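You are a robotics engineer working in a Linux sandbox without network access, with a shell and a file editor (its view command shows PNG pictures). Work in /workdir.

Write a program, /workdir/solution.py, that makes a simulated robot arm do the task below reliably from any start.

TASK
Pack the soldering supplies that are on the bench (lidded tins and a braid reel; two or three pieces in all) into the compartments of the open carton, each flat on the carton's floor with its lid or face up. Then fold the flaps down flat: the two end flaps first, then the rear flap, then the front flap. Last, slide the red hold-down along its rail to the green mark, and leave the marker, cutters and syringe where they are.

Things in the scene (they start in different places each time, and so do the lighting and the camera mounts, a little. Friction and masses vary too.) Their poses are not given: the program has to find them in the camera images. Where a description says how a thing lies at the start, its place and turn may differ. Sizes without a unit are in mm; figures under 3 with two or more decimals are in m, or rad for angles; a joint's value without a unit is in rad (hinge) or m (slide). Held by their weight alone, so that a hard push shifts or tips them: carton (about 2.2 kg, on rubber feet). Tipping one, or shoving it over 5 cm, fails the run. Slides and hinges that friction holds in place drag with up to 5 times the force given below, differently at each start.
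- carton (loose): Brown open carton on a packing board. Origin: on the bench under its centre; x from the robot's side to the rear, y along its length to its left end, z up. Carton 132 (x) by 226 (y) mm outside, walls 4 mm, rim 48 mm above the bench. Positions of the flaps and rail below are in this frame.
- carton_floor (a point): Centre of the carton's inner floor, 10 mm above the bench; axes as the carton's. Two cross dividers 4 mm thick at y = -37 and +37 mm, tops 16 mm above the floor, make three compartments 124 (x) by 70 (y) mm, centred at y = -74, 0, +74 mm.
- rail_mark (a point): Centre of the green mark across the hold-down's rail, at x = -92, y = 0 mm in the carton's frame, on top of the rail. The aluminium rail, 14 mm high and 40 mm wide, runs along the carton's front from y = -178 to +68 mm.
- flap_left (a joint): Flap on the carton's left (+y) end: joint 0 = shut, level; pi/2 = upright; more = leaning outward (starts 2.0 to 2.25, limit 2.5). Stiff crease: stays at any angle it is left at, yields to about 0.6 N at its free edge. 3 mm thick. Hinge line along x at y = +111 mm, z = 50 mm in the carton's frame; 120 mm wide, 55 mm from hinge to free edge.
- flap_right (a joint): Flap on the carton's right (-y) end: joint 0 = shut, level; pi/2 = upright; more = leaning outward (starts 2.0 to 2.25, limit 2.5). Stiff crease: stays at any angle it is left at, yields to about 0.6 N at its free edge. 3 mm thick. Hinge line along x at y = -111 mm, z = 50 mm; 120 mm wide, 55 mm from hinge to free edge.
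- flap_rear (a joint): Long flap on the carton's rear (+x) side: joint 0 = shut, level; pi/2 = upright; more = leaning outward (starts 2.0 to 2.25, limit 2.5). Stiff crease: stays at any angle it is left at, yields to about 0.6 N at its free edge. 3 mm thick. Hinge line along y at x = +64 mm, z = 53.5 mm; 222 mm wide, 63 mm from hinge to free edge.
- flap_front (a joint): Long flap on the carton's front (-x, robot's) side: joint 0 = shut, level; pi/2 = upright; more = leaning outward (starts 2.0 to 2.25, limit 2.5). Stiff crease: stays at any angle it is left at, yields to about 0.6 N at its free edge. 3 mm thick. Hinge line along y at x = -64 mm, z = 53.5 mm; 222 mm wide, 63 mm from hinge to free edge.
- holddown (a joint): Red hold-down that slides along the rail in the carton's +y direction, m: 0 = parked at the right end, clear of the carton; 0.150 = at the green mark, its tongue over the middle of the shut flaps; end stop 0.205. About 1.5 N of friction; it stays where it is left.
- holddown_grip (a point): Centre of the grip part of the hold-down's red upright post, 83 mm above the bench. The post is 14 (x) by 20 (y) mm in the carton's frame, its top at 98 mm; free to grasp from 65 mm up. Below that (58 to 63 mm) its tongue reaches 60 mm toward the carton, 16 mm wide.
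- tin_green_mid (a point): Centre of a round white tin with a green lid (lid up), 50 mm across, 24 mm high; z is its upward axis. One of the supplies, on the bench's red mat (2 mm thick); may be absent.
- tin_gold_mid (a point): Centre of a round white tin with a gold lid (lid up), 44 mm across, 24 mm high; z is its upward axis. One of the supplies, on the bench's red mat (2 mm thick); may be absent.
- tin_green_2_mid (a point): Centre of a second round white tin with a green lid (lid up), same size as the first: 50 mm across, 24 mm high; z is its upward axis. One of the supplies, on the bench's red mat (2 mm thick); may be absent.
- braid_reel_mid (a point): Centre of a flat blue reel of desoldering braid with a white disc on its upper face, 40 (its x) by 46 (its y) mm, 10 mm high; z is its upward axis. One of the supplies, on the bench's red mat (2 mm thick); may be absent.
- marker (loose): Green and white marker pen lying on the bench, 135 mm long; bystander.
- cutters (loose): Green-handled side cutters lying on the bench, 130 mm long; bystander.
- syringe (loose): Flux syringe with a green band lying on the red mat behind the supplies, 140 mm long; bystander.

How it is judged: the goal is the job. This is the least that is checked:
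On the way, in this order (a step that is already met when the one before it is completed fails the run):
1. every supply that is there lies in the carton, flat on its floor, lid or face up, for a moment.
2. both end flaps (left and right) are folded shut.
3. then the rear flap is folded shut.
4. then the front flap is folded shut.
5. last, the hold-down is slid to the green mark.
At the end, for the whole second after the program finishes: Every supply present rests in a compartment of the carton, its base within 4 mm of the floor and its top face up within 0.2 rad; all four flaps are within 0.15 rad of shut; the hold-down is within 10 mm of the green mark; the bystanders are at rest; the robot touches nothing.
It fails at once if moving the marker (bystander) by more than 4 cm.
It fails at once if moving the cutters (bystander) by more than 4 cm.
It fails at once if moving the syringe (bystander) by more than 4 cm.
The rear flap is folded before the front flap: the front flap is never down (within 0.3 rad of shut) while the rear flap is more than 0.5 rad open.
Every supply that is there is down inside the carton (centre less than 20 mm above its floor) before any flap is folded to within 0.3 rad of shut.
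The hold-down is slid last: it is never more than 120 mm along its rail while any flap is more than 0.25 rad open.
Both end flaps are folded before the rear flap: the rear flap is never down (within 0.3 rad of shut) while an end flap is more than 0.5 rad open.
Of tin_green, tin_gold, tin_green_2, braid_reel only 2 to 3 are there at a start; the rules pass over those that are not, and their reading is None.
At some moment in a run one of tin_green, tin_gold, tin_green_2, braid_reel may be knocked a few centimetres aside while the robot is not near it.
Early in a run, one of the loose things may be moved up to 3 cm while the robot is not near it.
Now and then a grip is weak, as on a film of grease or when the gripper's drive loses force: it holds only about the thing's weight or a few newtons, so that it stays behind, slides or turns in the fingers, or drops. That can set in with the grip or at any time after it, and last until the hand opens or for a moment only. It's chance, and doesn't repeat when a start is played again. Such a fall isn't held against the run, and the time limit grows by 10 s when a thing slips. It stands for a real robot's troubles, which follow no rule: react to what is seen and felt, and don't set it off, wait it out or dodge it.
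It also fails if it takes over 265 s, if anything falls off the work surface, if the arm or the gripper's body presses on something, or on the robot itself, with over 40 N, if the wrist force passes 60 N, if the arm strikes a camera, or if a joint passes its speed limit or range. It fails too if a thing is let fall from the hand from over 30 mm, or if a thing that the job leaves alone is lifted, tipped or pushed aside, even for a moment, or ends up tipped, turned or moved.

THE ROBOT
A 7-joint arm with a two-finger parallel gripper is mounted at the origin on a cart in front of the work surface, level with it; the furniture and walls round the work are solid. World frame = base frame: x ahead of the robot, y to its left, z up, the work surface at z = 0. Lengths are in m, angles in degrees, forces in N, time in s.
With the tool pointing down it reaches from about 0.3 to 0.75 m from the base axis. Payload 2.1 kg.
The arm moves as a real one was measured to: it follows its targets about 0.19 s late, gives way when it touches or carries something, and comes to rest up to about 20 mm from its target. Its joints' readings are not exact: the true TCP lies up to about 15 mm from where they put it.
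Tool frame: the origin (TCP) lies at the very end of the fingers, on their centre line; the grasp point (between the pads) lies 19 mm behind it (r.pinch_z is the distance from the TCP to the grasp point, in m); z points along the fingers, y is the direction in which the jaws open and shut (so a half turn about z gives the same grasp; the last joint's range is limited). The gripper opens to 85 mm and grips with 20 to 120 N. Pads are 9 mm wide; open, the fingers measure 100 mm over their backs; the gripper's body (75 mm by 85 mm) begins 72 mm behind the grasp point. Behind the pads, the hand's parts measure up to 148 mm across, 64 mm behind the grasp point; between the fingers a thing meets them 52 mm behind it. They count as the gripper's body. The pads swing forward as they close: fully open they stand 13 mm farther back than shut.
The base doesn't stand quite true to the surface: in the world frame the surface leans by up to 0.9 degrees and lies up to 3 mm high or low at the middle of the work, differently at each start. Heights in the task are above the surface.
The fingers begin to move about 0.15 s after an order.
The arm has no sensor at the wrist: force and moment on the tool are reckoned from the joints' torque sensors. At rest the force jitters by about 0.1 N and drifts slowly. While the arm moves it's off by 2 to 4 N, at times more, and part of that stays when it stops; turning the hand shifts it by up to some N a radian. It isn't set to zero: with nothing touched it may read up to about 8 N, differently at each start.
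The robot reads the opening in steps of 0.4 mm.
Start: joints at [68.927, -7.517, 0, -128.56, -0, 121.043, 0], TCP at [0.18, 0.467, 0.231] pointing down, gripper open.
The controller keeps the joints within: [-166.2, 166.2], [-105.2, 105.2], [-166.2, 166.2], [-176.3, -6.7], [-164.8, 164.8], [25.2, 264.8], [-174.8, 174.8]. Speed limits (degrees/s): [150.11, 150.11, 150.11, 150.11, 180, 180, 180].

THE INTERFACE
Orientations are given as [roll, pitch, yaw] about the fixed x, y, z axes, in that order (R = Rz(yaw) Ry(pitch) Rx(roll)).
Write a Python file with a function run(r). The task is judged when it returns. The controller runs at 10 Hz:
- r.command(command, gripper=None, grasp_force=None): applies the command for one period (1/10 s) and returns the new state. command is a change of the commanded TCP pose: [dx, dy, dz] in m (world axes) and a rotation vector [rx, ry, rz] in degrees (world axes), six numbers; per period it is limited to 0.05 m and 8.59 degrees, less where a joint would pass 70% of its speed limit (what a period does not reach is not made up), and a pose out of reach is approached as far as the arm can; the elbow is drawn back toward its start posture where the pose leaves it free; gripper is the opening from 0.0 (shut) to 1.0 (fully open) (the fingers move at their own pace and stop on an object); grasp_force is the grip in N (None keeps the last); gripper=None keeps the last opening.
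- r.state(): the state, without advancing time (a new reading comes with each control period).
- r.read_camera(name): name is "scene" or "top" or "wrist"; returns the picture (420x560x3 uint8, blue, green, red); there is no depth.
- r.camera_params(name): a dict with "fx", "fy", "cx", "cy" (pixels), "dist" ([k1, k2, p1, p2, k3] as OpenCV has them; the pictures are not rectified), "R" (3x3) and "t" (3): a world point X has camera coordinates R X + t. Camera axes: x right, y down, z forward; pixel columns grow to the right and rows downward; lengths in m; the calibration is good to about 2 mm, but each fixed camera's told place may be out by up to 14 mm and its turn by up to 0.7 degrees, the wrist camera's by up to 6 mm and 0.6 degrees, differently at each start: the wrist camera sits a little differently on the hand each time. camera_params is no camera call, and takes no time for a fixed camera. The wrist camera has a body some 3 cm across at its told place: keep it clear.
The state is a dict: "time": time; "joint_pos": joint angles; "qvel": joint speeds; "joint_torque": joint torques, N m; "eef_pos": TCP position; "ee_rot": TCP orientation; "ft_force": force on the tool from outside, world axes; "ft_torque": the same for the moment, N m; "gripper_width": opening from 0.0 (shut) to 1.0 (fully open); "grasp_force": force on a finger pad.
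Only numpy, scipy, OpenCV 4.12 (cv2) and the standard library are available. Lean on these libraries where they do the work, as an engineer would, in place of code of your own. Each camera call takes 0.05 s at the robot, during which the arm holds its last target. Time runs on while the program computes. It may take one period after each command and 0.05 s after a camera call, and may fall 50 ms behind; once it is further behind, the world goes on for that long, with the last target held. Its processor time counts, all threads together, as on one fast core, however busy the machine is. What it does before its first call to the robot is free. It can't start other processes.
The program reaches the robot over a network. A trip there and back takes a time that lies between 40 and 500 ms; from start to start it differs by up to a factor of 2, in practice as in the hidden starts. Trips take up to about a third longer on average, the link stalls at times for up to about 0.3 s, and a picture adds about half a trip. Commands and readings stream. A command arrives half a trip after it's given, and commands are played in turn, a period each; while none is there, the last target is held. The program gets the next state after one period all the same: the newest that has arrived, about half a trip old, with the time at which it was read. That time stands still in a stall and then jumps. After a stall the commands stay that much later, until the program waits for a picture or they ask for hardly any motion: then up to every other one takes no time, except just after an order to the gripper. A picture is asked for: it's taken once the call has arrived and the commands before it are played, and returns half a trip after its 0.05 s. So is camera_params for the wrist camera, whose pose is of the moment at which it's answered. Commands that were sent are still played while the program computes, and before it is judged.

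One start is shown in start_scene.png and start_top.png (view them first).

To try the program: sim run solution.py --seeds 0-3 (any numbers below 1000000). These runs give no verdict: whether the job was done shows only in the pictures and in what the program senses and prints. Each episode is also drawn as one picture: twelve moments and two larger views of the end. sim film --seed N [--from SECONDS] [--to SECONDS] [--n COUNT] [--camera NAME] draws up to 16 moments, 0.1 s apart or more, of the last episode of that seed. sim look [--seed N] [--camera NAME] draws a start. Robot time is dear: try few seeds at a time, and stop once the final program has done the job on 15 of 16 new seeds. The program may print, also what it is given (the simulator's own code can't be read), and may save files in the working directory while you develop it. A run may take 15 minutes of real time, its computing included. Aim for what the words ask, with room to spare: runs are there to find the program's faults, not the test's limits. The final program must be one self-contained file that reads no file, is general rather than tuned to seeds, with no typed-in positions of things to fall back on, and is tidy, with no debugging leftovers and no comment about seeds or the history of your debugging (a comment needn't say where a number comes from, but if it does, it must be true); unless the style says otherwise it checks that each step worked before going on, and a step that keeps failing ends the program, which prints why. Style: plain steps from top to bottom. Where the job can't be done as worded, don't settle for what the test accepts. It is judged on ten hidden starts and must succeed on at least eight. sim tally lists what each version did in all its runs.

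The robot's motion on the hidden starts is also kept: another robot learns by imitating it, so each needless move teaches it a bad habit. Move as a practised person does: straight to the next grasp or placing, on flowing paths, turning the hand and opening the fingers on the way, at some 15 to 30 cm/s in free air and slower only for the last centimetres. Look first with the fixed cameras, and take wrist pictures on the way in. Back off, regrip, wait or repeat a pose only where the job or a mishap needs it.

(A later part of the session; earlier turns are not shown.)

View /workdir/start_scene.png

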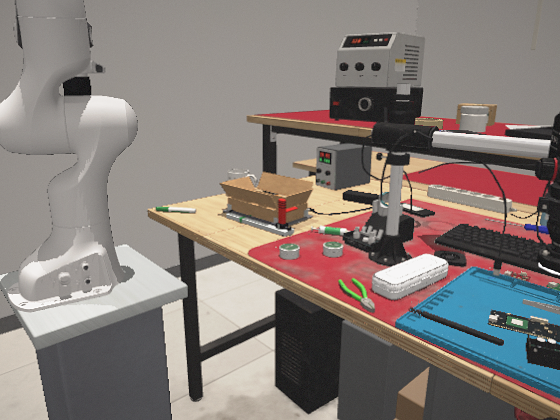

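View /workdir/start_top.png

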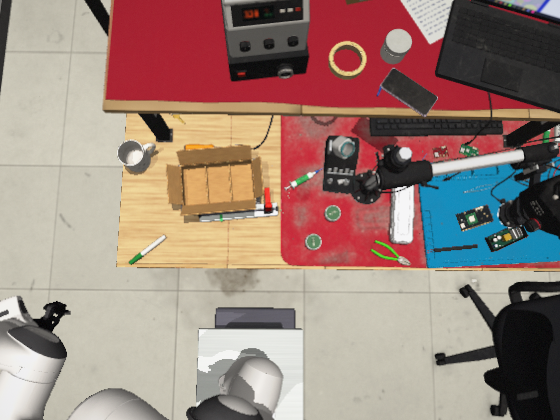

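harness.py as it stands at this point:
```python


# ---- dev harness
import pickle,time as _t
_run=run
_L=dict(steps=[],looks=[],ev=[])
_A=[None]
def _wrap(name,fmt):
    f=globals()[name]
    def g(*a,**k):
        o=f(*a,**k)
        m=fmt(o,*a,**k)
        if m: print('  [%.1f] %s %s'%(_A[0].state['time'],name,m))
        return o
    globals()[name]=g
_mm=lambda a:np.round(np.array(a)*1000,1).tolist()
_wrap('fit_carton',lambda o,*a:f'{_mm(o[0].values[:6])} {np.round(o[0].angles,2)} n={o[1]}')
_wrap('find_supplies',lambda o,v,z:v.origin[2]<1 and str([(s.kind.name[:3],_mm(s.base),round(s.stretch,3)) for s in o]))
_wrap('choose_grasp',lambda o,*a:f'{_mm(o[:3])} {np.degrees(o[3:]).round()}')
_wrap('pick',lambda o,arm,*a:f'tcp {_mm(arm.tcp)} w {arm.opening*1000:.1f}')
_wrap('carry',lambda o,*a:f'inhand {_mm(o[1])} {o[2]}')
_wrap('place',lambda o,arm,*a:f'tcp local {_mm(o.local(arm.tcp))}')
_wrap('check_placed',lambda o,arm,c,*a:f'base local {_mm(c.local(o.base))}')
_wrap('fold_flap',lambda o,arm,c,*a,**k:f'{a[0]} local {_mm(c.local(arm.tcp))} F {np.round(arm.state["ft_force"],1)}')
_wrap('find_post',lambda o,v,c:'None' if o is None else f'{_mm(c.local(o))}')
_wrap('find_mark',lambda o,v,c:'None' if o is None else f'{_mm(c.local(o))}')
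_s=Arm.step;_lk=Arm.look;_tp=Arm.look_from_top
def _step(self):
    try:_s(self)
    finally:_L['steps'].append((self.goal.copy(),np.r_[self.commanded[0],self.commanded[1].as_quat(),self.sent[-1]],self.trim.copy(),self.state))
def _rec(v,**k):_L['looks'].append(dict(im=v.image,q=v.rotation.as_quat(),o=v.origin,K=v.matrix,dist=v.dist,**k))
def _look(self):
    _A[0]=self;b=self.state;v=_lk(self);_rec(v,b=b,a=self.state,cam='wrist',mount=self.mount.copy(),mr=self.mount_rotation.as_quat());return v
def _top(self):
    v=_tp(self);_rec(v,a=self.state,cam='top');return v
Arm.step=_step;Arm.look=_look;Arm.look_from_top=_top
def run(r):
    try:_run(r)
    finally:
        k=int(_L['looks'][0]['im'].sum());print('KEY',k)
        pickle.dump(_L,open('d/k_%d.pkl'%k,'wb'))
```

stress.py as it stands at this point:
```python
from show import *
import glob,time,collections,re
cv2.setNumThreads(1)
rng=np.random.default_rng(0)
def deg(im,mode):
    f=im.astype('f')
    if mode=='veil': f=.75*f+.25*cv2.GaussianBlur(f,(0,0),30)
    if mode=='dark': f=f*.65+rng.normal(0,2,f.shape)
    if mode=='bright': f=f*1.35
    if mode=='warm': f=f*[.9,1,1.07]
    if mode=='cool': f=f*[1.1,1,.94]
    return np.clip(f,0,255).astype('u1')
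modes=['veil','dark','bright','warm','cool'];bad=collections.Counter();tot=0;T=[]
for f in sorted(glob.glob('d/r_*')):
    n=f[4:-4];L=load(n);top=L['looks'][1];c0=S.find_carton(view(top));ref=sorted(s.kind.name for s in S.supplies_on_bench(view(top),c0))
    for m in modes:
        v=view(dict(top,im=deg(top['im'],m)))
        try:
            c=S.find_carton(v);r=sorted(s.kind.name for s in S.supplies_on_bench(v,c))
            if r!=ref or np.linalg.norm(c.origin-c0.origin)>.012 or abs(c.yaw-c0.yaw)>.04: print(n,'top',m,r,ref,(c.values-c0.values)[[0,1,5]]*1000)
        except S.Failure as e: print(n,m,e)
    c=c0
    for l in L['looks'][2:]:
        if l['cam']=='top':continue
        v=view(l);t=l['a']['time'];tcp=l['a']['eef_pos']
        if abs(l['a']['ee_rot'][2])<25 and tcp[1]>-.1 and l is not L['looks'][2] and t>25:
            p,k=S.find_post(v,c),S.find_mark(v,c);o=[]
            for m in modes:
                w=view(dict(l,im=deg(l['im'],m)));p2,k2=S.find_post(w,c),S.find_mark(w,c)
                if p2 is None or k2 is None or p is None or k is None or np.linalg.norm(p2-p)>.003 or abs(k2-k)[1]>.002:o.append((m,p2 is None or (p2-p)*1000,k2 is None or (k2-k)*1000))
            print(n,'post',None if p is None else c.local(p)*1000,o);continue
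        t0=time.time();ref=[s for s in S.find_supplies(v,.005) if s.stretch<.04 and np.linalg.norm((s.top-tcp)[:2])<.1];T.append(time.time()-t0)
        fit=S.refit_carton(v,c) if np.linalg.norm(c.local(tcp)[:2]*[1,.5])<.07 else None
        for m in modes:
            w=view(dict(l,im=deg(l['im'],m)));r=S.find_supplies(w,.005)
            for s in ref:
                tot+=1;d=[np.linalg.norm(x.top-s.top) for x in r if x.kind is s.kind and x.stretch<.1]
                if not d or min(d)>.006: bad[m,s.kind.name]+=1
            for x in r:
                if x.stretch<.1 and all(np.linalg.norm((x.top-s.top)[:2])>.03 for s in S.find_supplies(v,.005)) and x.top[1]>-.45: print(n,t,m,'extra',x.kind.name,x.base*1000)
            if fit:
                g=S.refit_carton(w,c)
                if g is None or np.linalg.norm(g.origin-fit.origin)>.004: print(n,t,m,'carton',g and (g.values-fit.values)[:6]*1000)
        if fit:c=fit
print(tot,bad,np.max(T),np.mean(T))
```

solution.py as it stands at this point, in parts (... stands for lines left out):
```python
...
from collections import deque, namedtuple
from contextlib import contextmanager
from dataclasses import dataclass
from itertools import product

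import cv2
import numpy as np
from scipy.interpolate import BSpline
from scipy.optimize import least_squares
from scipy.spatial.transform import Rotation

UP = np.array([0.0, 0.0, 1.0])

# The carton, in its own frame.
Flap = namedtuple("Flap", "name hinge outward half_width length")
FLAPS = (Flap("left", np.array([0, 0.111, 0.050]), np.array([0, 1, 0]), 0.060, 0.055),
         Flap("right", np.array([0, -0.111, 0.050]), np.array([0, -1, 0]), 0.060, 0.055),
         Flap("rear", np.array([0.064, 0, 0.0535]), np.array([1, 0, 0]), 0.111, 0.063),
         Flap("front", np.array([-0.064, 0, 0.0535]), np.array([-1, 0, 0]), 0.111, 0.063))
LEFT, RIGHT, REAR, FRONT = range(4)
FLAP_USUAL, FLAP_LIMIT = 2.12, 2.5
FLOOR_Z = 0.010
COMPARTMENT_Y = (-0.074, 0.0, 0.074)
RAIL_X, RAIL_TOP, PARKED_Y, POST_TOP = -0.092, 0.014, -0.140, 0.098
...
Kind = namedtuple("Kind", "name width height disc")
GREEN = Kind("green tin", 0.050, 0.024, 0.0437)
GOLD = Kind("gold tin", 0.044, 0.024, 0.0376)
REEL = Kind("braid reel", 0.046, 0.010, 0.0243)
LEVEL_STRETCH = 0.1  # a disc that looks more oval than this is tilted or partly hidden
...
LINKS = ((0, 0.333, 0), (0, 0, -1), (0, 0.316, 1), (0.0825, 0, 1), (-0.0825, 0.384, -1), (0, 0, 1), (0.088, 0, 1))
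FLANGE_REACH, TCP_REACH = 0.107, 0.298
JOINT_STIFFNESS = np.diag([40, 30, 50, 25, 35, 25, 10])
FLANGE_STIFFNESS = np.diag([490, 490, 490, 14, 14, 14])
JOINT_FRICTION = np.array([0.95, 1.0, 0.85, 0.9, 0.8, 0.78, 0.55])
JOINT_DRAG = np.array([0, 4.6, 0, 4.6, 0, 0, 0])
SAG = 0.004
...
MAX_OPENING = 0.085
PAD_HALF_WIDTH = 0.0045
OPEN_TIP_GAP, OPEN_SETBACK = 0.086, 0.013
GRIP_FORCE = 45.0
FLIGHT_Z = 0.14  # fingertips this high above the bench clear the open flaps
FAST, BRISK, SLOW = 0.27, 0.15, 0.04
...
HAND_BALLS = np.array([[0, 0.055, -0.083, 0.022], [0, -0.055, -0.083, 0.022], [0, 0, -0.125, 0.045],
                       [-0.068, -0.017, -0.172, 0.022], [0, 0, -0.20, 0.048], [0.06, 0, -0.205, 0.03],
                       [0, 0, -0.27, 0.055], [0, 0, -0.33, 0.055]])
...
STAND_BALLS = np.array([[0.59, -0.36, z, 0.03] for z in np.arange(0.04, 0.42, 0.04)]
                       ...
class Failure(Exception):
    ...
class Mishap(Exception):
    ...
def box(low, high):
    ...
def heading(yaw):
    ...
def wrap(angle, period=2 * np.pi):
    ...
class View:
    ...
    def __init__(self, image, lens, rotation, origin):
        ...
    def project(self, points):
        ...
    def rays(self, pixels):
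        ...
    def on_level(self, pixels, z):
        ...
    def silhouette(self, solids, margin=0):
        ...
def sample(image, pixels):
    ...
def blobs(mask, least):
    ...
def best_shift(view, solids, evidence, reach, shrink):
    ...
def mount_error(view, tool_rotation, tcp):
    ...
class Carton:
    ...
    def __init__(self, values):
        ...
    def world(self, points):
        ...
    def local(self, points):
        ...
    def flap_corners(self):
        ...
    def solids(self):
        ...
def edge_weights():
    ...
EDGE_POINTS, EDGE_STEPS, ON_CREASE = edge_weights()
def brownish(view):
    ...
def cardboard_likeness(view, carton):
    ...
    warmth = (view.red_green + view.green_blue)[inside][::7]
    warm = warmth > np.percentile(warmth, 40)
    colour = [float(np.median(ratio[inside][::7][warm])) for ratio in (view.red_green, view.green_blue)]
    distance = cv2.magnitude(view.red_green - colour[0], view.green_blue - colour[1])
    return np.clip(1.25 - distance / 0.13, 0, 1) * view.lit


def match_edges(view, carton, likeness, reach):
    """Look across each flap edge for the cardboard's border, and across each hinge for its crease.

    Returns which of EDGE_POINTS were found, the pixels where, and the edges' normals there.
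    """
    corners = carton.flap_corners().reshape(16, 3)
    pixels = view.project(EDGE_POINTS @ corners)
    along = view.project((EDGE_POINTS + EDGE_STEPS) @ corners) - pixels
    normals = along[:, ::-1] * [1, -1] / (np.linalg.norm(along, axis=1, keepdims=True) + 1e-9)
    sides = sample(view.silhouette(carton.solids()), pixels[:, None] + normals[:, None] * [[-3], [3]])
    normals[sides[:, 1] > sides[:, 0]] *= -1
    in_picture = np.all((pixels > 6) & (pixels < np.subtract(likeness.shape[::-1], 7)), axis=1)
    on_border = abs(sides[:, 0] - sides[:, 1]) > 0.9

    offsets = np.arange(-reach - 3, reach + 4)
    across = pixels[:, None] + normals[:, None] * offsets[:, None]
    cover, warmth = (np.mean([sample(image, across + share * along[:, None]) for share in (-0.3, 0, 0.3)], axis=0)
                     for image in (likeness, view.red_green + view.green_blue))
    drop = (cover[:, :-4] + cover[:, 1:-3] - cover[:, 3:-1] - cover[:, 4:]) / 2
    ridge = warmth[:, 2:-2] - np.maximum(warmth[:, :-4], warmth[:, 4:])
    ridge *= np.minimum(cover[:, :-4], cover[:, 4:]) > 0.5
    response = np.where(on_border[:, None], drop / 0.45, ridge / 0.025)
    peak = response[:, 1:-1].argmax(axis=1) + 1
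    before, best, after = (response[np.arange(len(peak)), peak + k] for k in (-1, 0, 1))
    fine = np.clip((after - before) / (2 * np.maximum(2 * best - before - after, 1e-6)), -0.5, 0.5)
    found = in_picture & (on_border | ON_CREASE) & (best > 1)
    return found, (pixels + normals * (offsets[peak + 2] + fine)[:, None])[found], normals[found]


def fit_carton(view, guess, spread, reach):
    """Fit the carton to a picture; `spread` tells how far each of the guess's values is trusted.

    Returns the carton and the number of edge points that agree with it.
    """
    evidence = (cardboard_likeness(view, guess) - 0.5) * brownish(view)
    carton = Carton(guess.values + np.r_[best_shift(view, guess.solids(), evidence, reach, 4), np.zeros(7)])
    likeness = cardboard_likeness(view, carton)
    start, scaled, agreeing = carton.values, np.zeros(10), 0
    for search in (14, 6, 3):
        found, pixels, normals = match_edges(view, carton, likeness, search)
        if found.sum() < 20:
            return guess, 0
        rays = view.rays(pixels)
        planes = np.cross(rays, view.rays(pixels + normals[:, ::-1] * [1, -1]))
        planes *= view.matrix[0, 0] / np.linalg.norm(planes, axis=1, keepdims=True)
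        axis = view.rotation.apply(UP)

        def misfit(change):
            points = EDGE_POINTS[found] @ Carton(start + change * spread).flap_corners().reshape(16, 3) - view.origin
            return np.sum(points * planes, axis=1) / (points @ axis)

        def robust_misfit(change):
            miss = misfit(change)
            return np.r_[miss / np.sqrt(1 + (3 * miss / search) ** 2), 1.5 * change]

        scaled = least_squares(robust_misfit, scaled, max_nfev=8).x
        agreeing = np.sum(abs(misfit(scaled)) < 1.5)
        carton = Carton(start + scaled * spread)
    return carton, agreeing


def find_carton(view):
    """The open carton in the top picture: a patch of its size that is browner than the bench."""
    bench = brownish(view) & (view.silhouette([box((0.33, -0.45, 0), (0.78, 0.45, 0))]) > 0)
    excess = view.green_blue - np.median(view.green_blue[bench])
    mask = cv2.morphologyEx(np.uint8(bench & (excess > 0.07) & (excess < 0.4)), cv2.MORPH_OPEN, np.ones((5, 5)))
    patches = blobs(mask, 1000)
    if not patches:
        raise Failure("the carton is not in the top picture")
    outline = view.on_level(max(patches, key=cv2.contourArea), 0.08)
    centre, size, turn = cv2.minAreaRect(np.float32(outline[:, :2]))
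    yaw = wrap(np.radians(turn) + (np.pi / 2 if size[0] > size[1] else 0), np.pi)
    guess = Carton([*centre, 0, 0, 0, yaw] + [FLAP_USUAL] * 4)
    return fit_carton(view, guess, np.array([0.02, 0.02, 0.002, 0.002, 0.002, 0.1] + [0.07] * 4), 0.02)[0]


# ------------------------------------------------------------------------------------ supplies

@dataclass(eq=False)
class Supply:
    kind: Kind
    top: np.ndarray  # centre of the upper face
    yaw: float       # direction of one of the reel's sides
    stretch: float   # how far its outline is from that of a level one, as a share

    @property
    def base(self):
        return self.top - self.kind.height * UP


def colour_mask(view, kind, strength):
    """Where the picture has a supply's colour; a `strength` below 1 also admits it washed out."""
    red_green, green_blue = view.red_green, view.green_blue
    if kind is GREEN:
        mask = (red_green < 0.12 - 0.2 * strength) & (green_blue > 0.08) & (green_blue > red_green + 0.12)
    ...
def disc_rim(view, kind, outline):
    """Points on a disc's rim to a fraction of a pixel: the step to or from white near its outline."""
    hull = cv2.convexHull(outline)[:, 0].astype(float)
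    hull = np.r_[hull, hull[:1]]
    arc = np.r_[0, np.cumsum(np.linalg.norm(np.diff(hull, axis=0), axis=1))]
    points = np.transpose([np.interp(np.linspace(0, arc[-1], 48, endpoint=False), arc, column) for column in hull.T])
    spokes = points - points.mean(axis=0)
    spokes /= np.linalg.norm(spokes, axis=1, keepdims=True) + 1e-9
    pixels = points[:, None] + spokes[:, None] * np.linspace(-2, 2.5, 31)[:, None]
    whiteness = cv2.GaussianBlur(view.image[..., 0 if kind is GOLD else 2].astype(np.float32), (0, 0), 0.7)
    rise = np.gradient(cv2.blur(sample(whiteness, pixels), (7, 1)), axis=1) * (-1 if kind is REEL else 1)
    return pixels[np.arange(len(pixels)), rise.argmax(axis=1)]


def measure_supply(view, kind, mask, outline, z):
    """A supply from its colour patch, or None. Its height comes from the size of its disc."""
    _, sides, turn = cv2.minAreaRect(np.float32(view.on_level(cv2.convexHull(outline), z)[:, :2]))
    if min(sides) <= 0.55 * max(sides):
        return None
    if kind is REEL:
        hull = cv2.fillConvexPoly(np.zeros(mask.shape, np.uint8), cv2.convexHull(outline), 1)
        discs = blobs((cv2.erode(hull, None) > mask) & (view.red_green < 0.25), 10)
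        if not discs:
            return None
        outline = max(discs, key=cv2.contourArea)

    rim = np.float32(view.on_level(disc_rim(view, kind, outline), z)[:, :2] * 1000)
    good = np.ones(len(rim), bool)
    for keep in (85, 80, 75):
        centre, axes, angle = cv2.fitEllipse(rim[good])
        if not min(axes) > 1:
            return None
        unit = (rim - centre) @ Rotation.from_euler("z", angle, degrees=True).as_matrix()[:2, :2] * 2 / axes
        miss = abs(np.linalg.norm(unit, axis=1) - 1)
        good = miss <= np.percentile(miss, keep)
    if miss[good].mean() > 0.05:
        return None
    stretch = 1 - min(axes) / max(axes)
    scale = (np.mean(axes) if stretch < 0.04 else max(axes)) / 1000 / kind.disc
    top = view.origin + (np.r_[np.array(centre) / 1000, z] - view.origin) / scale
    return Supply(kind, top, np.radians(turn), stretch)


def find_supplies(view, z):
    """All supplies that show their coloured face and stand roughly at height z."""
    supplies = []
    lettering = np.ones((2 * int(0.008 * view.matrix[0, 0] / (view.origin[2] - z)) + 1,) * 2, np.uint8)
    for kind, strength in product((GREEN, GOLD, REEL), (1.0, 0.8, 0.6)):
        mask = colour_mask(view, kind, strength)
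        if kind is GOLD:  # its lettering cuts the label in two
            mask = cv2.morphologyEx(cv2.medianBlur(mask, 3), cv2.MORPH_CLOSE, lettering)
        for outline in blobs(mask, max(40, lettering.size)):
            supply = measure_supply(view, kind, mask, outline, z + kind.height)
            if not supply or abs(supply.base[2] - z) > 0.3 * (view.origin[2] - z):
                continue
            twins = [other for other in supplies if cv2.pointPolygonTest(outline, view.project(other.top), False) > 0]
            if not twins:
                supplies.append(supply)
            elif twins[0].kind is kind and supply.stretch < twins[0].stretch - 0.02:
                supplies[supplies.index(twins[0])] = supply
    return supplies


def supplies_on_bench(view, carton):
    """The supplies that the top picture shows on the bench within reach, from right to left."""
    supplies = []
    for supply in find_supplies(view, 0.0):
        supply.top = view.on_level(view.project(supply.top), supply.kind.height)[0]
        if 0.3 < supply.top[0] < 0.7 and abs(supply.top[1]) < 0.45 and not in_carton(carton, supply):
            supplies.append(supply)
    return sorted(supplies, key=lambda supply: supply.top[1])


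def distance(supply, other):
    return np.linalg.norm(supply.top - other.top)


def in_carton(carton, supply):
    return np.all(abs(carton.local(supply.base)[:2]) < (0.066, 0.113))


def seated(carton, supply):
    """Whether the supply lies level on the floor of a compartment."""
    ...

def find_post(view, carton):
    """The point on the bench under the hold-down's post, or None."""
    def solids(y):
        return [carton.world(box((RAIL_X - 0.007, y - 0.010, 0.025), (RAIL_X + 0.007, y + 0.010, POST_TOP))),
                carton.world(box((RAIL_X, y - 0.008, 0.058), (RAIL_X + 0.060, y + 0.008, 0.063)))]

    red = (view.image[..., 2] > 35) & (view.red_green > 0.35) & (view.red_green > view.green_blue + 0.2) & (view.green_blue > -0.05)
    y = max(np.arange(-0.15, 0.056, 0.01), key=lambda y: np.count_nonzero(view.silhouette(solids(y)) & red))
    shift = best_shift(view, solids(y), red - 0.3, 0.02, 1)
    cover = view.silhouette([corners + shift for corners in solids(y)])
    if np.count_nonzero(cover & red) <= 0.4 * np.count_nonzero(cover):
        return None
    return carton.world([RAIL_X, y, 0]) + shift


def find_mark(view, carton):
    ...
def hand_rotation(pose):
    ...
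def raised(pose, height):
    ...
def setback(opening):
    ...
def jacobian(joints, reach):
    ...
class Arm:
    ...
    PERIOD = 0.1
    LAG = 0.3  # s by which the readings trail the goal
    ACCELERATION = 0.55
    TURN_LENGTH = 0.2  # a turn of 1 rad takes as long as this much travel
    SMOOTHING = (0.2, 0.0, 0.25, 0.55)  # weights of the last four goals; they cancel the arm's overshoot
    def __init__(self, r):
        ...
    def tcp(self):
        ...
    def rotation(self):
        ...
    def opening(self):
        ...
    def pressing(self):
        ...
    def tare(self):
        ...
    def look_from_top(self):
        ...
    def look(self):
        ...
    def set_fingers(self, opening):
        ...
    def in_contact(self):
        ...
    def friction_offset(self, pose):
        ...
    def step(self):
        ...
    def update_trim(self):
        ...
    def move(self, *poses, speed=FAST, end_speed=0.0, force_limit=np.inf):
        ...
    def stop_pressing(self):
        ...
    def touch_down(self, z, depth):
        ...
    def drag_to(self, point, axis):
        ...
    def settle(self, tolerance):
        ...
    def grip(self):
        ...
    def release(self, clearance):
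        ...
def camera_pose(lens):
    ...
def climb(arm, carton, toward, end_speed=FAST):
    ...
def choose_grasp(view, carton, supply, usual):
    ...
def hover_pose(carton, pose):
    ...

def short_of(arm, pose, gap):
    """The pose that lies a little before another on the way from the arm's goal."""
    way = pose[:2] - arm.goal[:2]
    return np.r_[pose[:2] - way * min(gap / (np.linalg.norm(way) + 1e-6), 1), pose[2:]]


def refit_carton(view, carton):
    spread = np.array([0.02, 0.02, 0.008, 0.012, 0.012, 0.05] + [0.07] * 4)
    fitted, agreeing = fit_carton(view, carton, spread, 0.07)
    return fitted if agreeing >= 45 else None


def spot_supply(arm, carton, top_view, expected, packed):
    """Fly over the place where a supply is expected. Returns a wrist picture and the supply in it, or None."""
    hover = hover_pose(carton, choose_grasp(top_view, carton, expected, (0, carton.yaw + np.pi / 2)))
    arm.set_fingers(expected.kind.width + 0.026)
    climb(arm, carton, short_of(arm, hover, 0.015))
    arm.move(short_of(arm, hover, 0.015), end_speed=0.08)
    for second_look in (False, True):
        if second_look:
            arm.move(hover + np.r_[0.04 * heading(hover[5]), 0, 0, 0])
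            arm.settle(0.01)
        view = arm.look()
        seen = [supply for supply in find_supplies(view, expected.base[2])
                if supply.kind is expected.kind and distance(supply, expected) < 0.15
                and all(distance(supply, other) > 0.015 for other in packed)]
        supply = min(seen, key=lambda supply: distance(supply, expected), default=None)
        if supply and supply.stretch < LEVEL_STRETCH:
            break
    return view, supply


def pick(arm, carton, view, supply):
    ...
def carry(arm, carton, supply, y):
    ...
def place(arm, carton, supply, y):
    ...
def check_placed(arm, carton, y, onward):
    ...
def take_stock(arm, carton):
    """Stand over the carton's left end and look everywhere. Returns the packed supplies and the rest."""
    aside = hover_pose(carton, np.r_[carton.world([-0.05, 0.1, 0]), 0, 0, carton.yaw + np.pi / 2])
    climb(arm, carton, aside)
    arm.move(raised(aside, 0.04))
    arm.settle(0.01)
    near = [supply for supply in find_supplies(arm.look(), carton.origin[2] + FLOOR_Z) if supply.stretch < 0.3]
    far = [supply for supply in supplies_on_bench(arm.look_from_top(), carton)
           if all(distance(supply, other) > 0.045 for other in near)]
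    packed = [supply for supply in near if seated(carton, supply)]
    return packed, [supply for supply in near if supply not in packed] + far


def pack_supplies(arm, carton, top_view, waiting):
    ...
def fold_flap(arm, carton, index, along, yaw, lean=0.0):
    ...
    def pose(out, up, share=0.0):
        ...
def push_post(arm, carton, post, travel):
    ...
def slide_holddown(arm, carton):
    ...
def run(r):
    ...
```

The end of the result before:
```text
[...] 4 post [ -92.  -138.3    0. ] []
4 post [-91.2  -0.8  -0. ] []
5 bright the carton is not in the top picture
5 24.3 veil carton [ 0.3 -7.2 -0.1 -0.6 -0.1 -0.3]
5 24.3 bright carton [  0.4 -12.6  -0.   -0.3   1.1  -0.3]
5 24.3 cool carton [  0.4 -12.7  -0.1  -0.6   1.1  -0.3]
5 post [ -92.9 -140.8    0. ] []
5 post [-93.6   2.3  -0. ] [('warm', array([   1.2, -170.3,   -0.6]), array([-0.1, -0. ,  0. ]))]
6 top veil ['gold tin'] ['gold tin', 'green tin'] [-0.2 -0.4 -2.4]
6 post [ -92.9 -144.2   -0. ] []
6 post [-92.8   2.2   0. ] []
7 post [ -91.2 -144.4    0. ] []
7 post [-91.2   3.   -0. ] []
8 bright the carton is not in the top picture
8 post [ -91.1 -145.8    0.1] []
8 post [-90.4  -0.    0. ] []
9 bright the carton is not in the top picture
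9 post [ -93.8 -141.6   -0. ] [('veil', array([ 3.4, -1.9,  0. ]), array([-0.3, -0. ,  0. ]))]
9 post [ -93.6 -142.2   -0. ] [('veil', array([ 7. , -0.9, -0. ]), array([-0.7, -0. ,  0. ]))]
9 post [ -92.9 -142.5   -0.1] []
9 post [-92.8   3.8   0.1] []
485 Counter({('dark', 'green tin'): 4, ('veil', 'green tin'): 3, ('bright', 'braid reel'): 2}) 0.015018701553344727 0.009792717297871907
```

```bash
cd /workdir; python3 - <<'E'
s=open('p1.py').read()
a=s.index('def fit_carton');b=s.index('    start, scaled, agreeing')
s=s[:a]+'''def fit_edges(view, carton, spread):
    """Refine a carton that is nearly right; `spread` tells how far each of its values is trusted.

    Returns the carton and the number of edge points that agree with it.
    """
    likeness = cardboard_likeness(view, carton)
'''+s[b:]
s=s.replace("            return guess, 0\n","            return carton, 0\n")
a=s.index('def find_carton');b=s.index('# ------------------------------------------------------------------------------------ supplies')
s=s[:a]+'''def find_carton(view):
    """The open carton in the top picture: the largest patch that is browner than the bench."""
    wood = ((view.silhouette([box(*WORK_AREA)]) > 0) & view.lit
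            & (view.green_blue > 0.08) & (view.red_green > -0.05) & (view.red_green < 0.55))
    warmth = cv2.medianBlur(view.red_green + view.green_blue, 5)
    browner = wood & (warmth > np.median(warmth[wood]) + 0.1)
    patches = blobs(cv2.morphologyEx(cv2.medianBlur(np.uint8(browner), 5), cv2.MORPH_OPEN, np.ones((3, 3))), 1000)
    if not patches:
        raise Failure("the carton is not in the top picture")
    outline = view.on_level(max(patches, key=cv2.contourArea), 0.08)
    centre, size, turn = cv2.minAreaRect(np.float32(outline[:, :2]))
    yaw = wrap(np.radians(turn) + (np.pi / 2 if size[0] > size[1] else 0), np.pi)
    guess = shifted_onto_cardboard(view, Carton([*centre, 0, 0, 0, yaw] + [FLAP_USUAL] * 4))
    return fit_edges(view, guess, np.array([0.02, 0.02, 0.002, 0.002, 0.002, 0.1] + [0.07] * 4))[0]


def refit_carton(view, carton):
    """The carton as a wrist picture shows it, where it was thought to be or some way off; or None."""
    spread = np.array([0.02, 0.02, 0.008, 0.012, 0.012, 0.05] + [0.07] * 4)
    fitted, agreeing = fit_edges(view, carton, spread)
    shifted = shifted_onto_cardboard(view, carton)
    if np.linalg.norm(shifted.origin - fitted.origin) > 0.006 or agreeing < 45:
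        rival, rival_agreeing = fit_edges(view, shifted, spread)
        if rival_agreeing > agreeing + 3:
            fitted, agreeing = rival, rival_agreeing
    return fitted if agreeing >= 45 else None


'''+s[b:]
s=s.replace('''def match_edges(''','''def shifted_onto_cardboard(view, carton):
    """The carton moved sideways to where its outline covers the most cardboard."""
    evidence = (cardboard_likeness(view, carton) - 0.5) * brownish(view)
    return Carton(carton.values + np.r_[best_shift(view, carton.solids(), evidence, 0.07, 4), np.zeros(7)])


def match_edges(''')
s=s.replace("UP = np.array([0.0, 0.0, 1.0])\n","UP = np.array([0.0, 0.0, 1.0])\nWORK_AREA = (0.30, -0.47, 0.0), (0.78, 0.45, 0.0)  # the part of the bench within the arm's reach\n")
s=s.replace("(1.0, 0.8, 0.6))","(1.0, 0.75, 0.55, 0.35))")
s=s.replace('''    _, sides, turn = cv2.minAreaRect(np.float32(view.on_level(cv2.convexHull(outline), z)[:, :2]))
    if min(sides) <= 0.55 * max(sides):
        return None
    if kind is REEL:
        hull = cv2.fillConvexPoly(np.zeros(mask.shape, np.uint8), cv2.convexHull(outline), 1)
        discs = blobs((cv2.erode(hull, None) > mask) & (view.red_green < 0.25), 10)
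''','''    hull = cv2.convexHull(outline)
    _, sides, turn = cv2.minAreaRect(np.float32(view.on_level(hull, z)[:, :2]))
    if min(sides) <= 0.55 * max(sides) or cv2.contourArea(outline) < 0.6 * cv2.contourArea(hull):
        return None
    if kind is REEL:
        face = cv2.erode(cv2.fillConvexPoly(np.zeros_like(mask), hull, 1), None)
        discs = blobs((face > mask) & (view.red_green < 0.25), 10)
''')
open('p1.py','w').write(s)
s=open('p2.py').read()
a=s.index('def refit_carton');b=s.index('def spot_supply');s=s[:a]+s[b:]
a=s.index('    red = (view.image');b=s.index('    cover = view.silhouette([corners')
s=s[:a]+'''    red = ((view.image[..., 2] > 35) & (view.green_blue > -0.05)
           & (view.red_green > np.maximum(0.35, view.green_blue + 0.2)))
    slim_red = red - 1.3 * cv2.blur(np.float32(red), (61, 61))  # the wide red mat does not count
    y = max(np.arange(-0.15, 0.056, 0.01), key=lambda y: slim_red[view.silhouette(solids(y)) > 0].sum())
    shift = best_shift(view, solids(y), red - 0.3, 0.012, 1)
'''+s[b:]
s=s.replace("if 0.3 < supply.top[0] < 0.7 and abs(supply.top[1]) < 0.45 and not in_carton(carton, supply):","if within_reach(supply) and supply.stretch < 0.2 and not in_carton(carton, supply):")
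s=s.replace('''def in_carton(''','''def within_reach(supply):
    return np.all((supply.top > WORK_AREA[0])[:2] & (supply.top < WORK_AREA[1])[:2])


def in_carton(''')
s=s.replace("FLOOR_Z) if supply.stretch < 0.3]","FLOOR_Z)\n            if within_reach(supply) and supply.stretch < 0.3]")
open('p2.py','w').write(s)
s=open('harness.py').read().replace("_wrap('fit_carton'","_wrap('fit_edges'");open('harness.py','w').write(s)
E
cat p1.py p2.py > solution.py; sed -i "s/print(n,'top',m,r,ref,/print(n,'top',m,[(s.kind.name,s.top*1000,round(s.stretch,2)) for s in S.supplies_on_bench(v,c)],ref,/; s/            print(n,'post',None if p is None else c.local(p)\*1000,o);continue/            o and print(n,'post',None if p is None else c.local(p)*1000,o);continue/" stress.py; OMP_NUM_THREADS=1 python3 stress.py
```

```text
0 top warm [('green tin', array([ 713.2, -306.5,   24. ]), 0.1), ('green tin', array([ 475.9, -282.3,   24. ]), 0.01), ('braid reel', array([ 529.2, -199.6,   10. ]), 0.01), ('green tin', array([421.7, -89.3,  24. ]), 0.02)] ['braid reel', 'green tin', 'green tin'] [ 0.   0.  -0.1]
1 top warm [('gold tin', array([ 463.5, -331.4,   24. ]), 0.03), ('green tin', array([ 695.4, -283.7,   24. ]), 0.04), ('green tin', array([ 443.7, -239.1,   24. ]), 0.05)] ['gold tin', 'green tin'] [-0.1  0.  -0.2]
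10 top warm [('green tin', array([ 704.4, -296.8,   24. ]), 0.06), ('braid reel', array([ 512.5, -279.6,   10. ]), 0.02), ('green tin', array([ 396. , -141.1,   24. ]), 0.03)] ['braid reel', 'green tin'] [-0.1 -0.1  0.3]
10 post [-92.    2.5   0. ] [('cool', array([0., 0., 0.]), array([0.7, 2.5, 0. ]))]
11 top warm [('green tin', array([ 382.4, -309.4,   24. ]), 0.04), ('green tin', array([ 692.3, -301.6,   24. ]), 0.1), ('green tin', array([ 477.3, -260.9,   24. ]), 0.06)] ['green tin', 'green tin'] [0.1 0.1 0.5]
2 top warm [('gold tin', array([ 492.8, -303.6,   24. ]), 0.01), ('green tin', array([ 720.6, -300.7,   24. ]), 0.11), ('green tin', array([ 481.1, -145.1,   24. ]), 0.04), ('braid reel', array([436.1, -35.7,  10. ]), 0.04)] ['braid reel', 'gold tin', 'green tin'] [ 0.1 -0.1  0.1]
2 19.625 cool extra green tin [564.7 127.8 -38.9]
2 post [-93.7   2.5   0. ] [('dark', array([ 3.5, -0.4,  0. ]), array([-0., -0.,  0.]))]
3 top warm [('green tin', array([ 709.3, -313.7,   24. ]), 0.11), ('green tin', array([ 392.8, -304.3,   24. ]), 0.02), ('green tin', array([ 429. , -184.3,   24. ]), 0.02)] ['green tin', 'green tin'] [-0.   0.1 -0.2]
4 top warm [('green tin', array([ 692.2, -298.4,   24. ]), 0.03), ('braid reel', array([ 431.4, -220.1,   10. ]), 0.01), ('gold tin', array([ 428.3, -131.5,   24. ]), 0.02)] ['braid reel', 'gold tin'] [ 0.2 -0.3  0. ]
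5 top warm [('green tin', array([ 478.6, -324.8,   24. ]), 0.09), ('green tin', array([ 701.7, -303.4,   24. ]), 0.07), ('gold tin', array([ 420.8, -272.2,   24. ]), 0.02), ('green tin', array([ 403.1, -184.5,   24. ]), 0.06)] ['gold tin', 'green tin', 'green tin'] [ 0.1  0.1 -0.4]
5 27.025 bright carton [ 0.3 -8.1  0.1 -1.7  0.3 -0.8]
5 27.025 warm carton [ 0.3 -8.1  0.1 -1.7 -0.1 -0.4]
6 top bright [('green tin', array([ 459. , -114.5,   24. ]), 0.02)] ['gold tin', 'green tin'] [-0.3 -0.1 -0.6]
7 top warm [('green tin', array([ 713.3, -303.6,   24. ]), 0.05), ('green tin', array([ 397.7, -272.8,   24. ]), 0.05), ('braid reel', array([ 431.7, -174.9,   10. ]), 0.02)] ['braid reel', 'green tin'] [ 0.1  0.  -0.1]
8 top warm [('gold tin', array([ 424. , -322.1,   24. ]), 0.05), ('green tin', array([ 709. , -312.9,   24. ]), 0.08), ('green tin', array([ 474.4, -191.5,   24. ]), 0.01), ('braid reel', array([447.5, -76.7,  10. ]), 0.01)] ['braid reel', 'gold tin', 'green tin'] [0.1 0.1 0.2]
9 top warm [('green tin', array([ 473.9, -342.1,   24. ]), 0.05), ('green tin', array([ 722.2, -297.1,   24. ]), 0.1), ('green tin', array([ 482.2, -193.9,   24. ]), 0.03), ('braid reel', array([ 425. , -134.1,   10. ]), 0.03)] ['braid reel', 'green tin', 'green tin'] [-0.  -0.  -0.3]
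9 post [ -93.8 -141.6   -0. ] [('veil', array([ 3.4, -1.9,  0. ]), array([-0.3, -0. ,  0. ]))]
9 post [ -93.6 -142.2   -0. ] [('veil', array([ 7. , -0.9,  0. ]), array([-0.7, -0. ,  0. ]))]
485 Counter({('cool', 'gold tin'): 8, ('dark', 'green tin'): 6, ('bright', 'braid reel'): 2, ('bright', 'gold tin'): 2, ('veil', 'green tin'): 1}) 0.02123260498046875 0.01363260481092665
```

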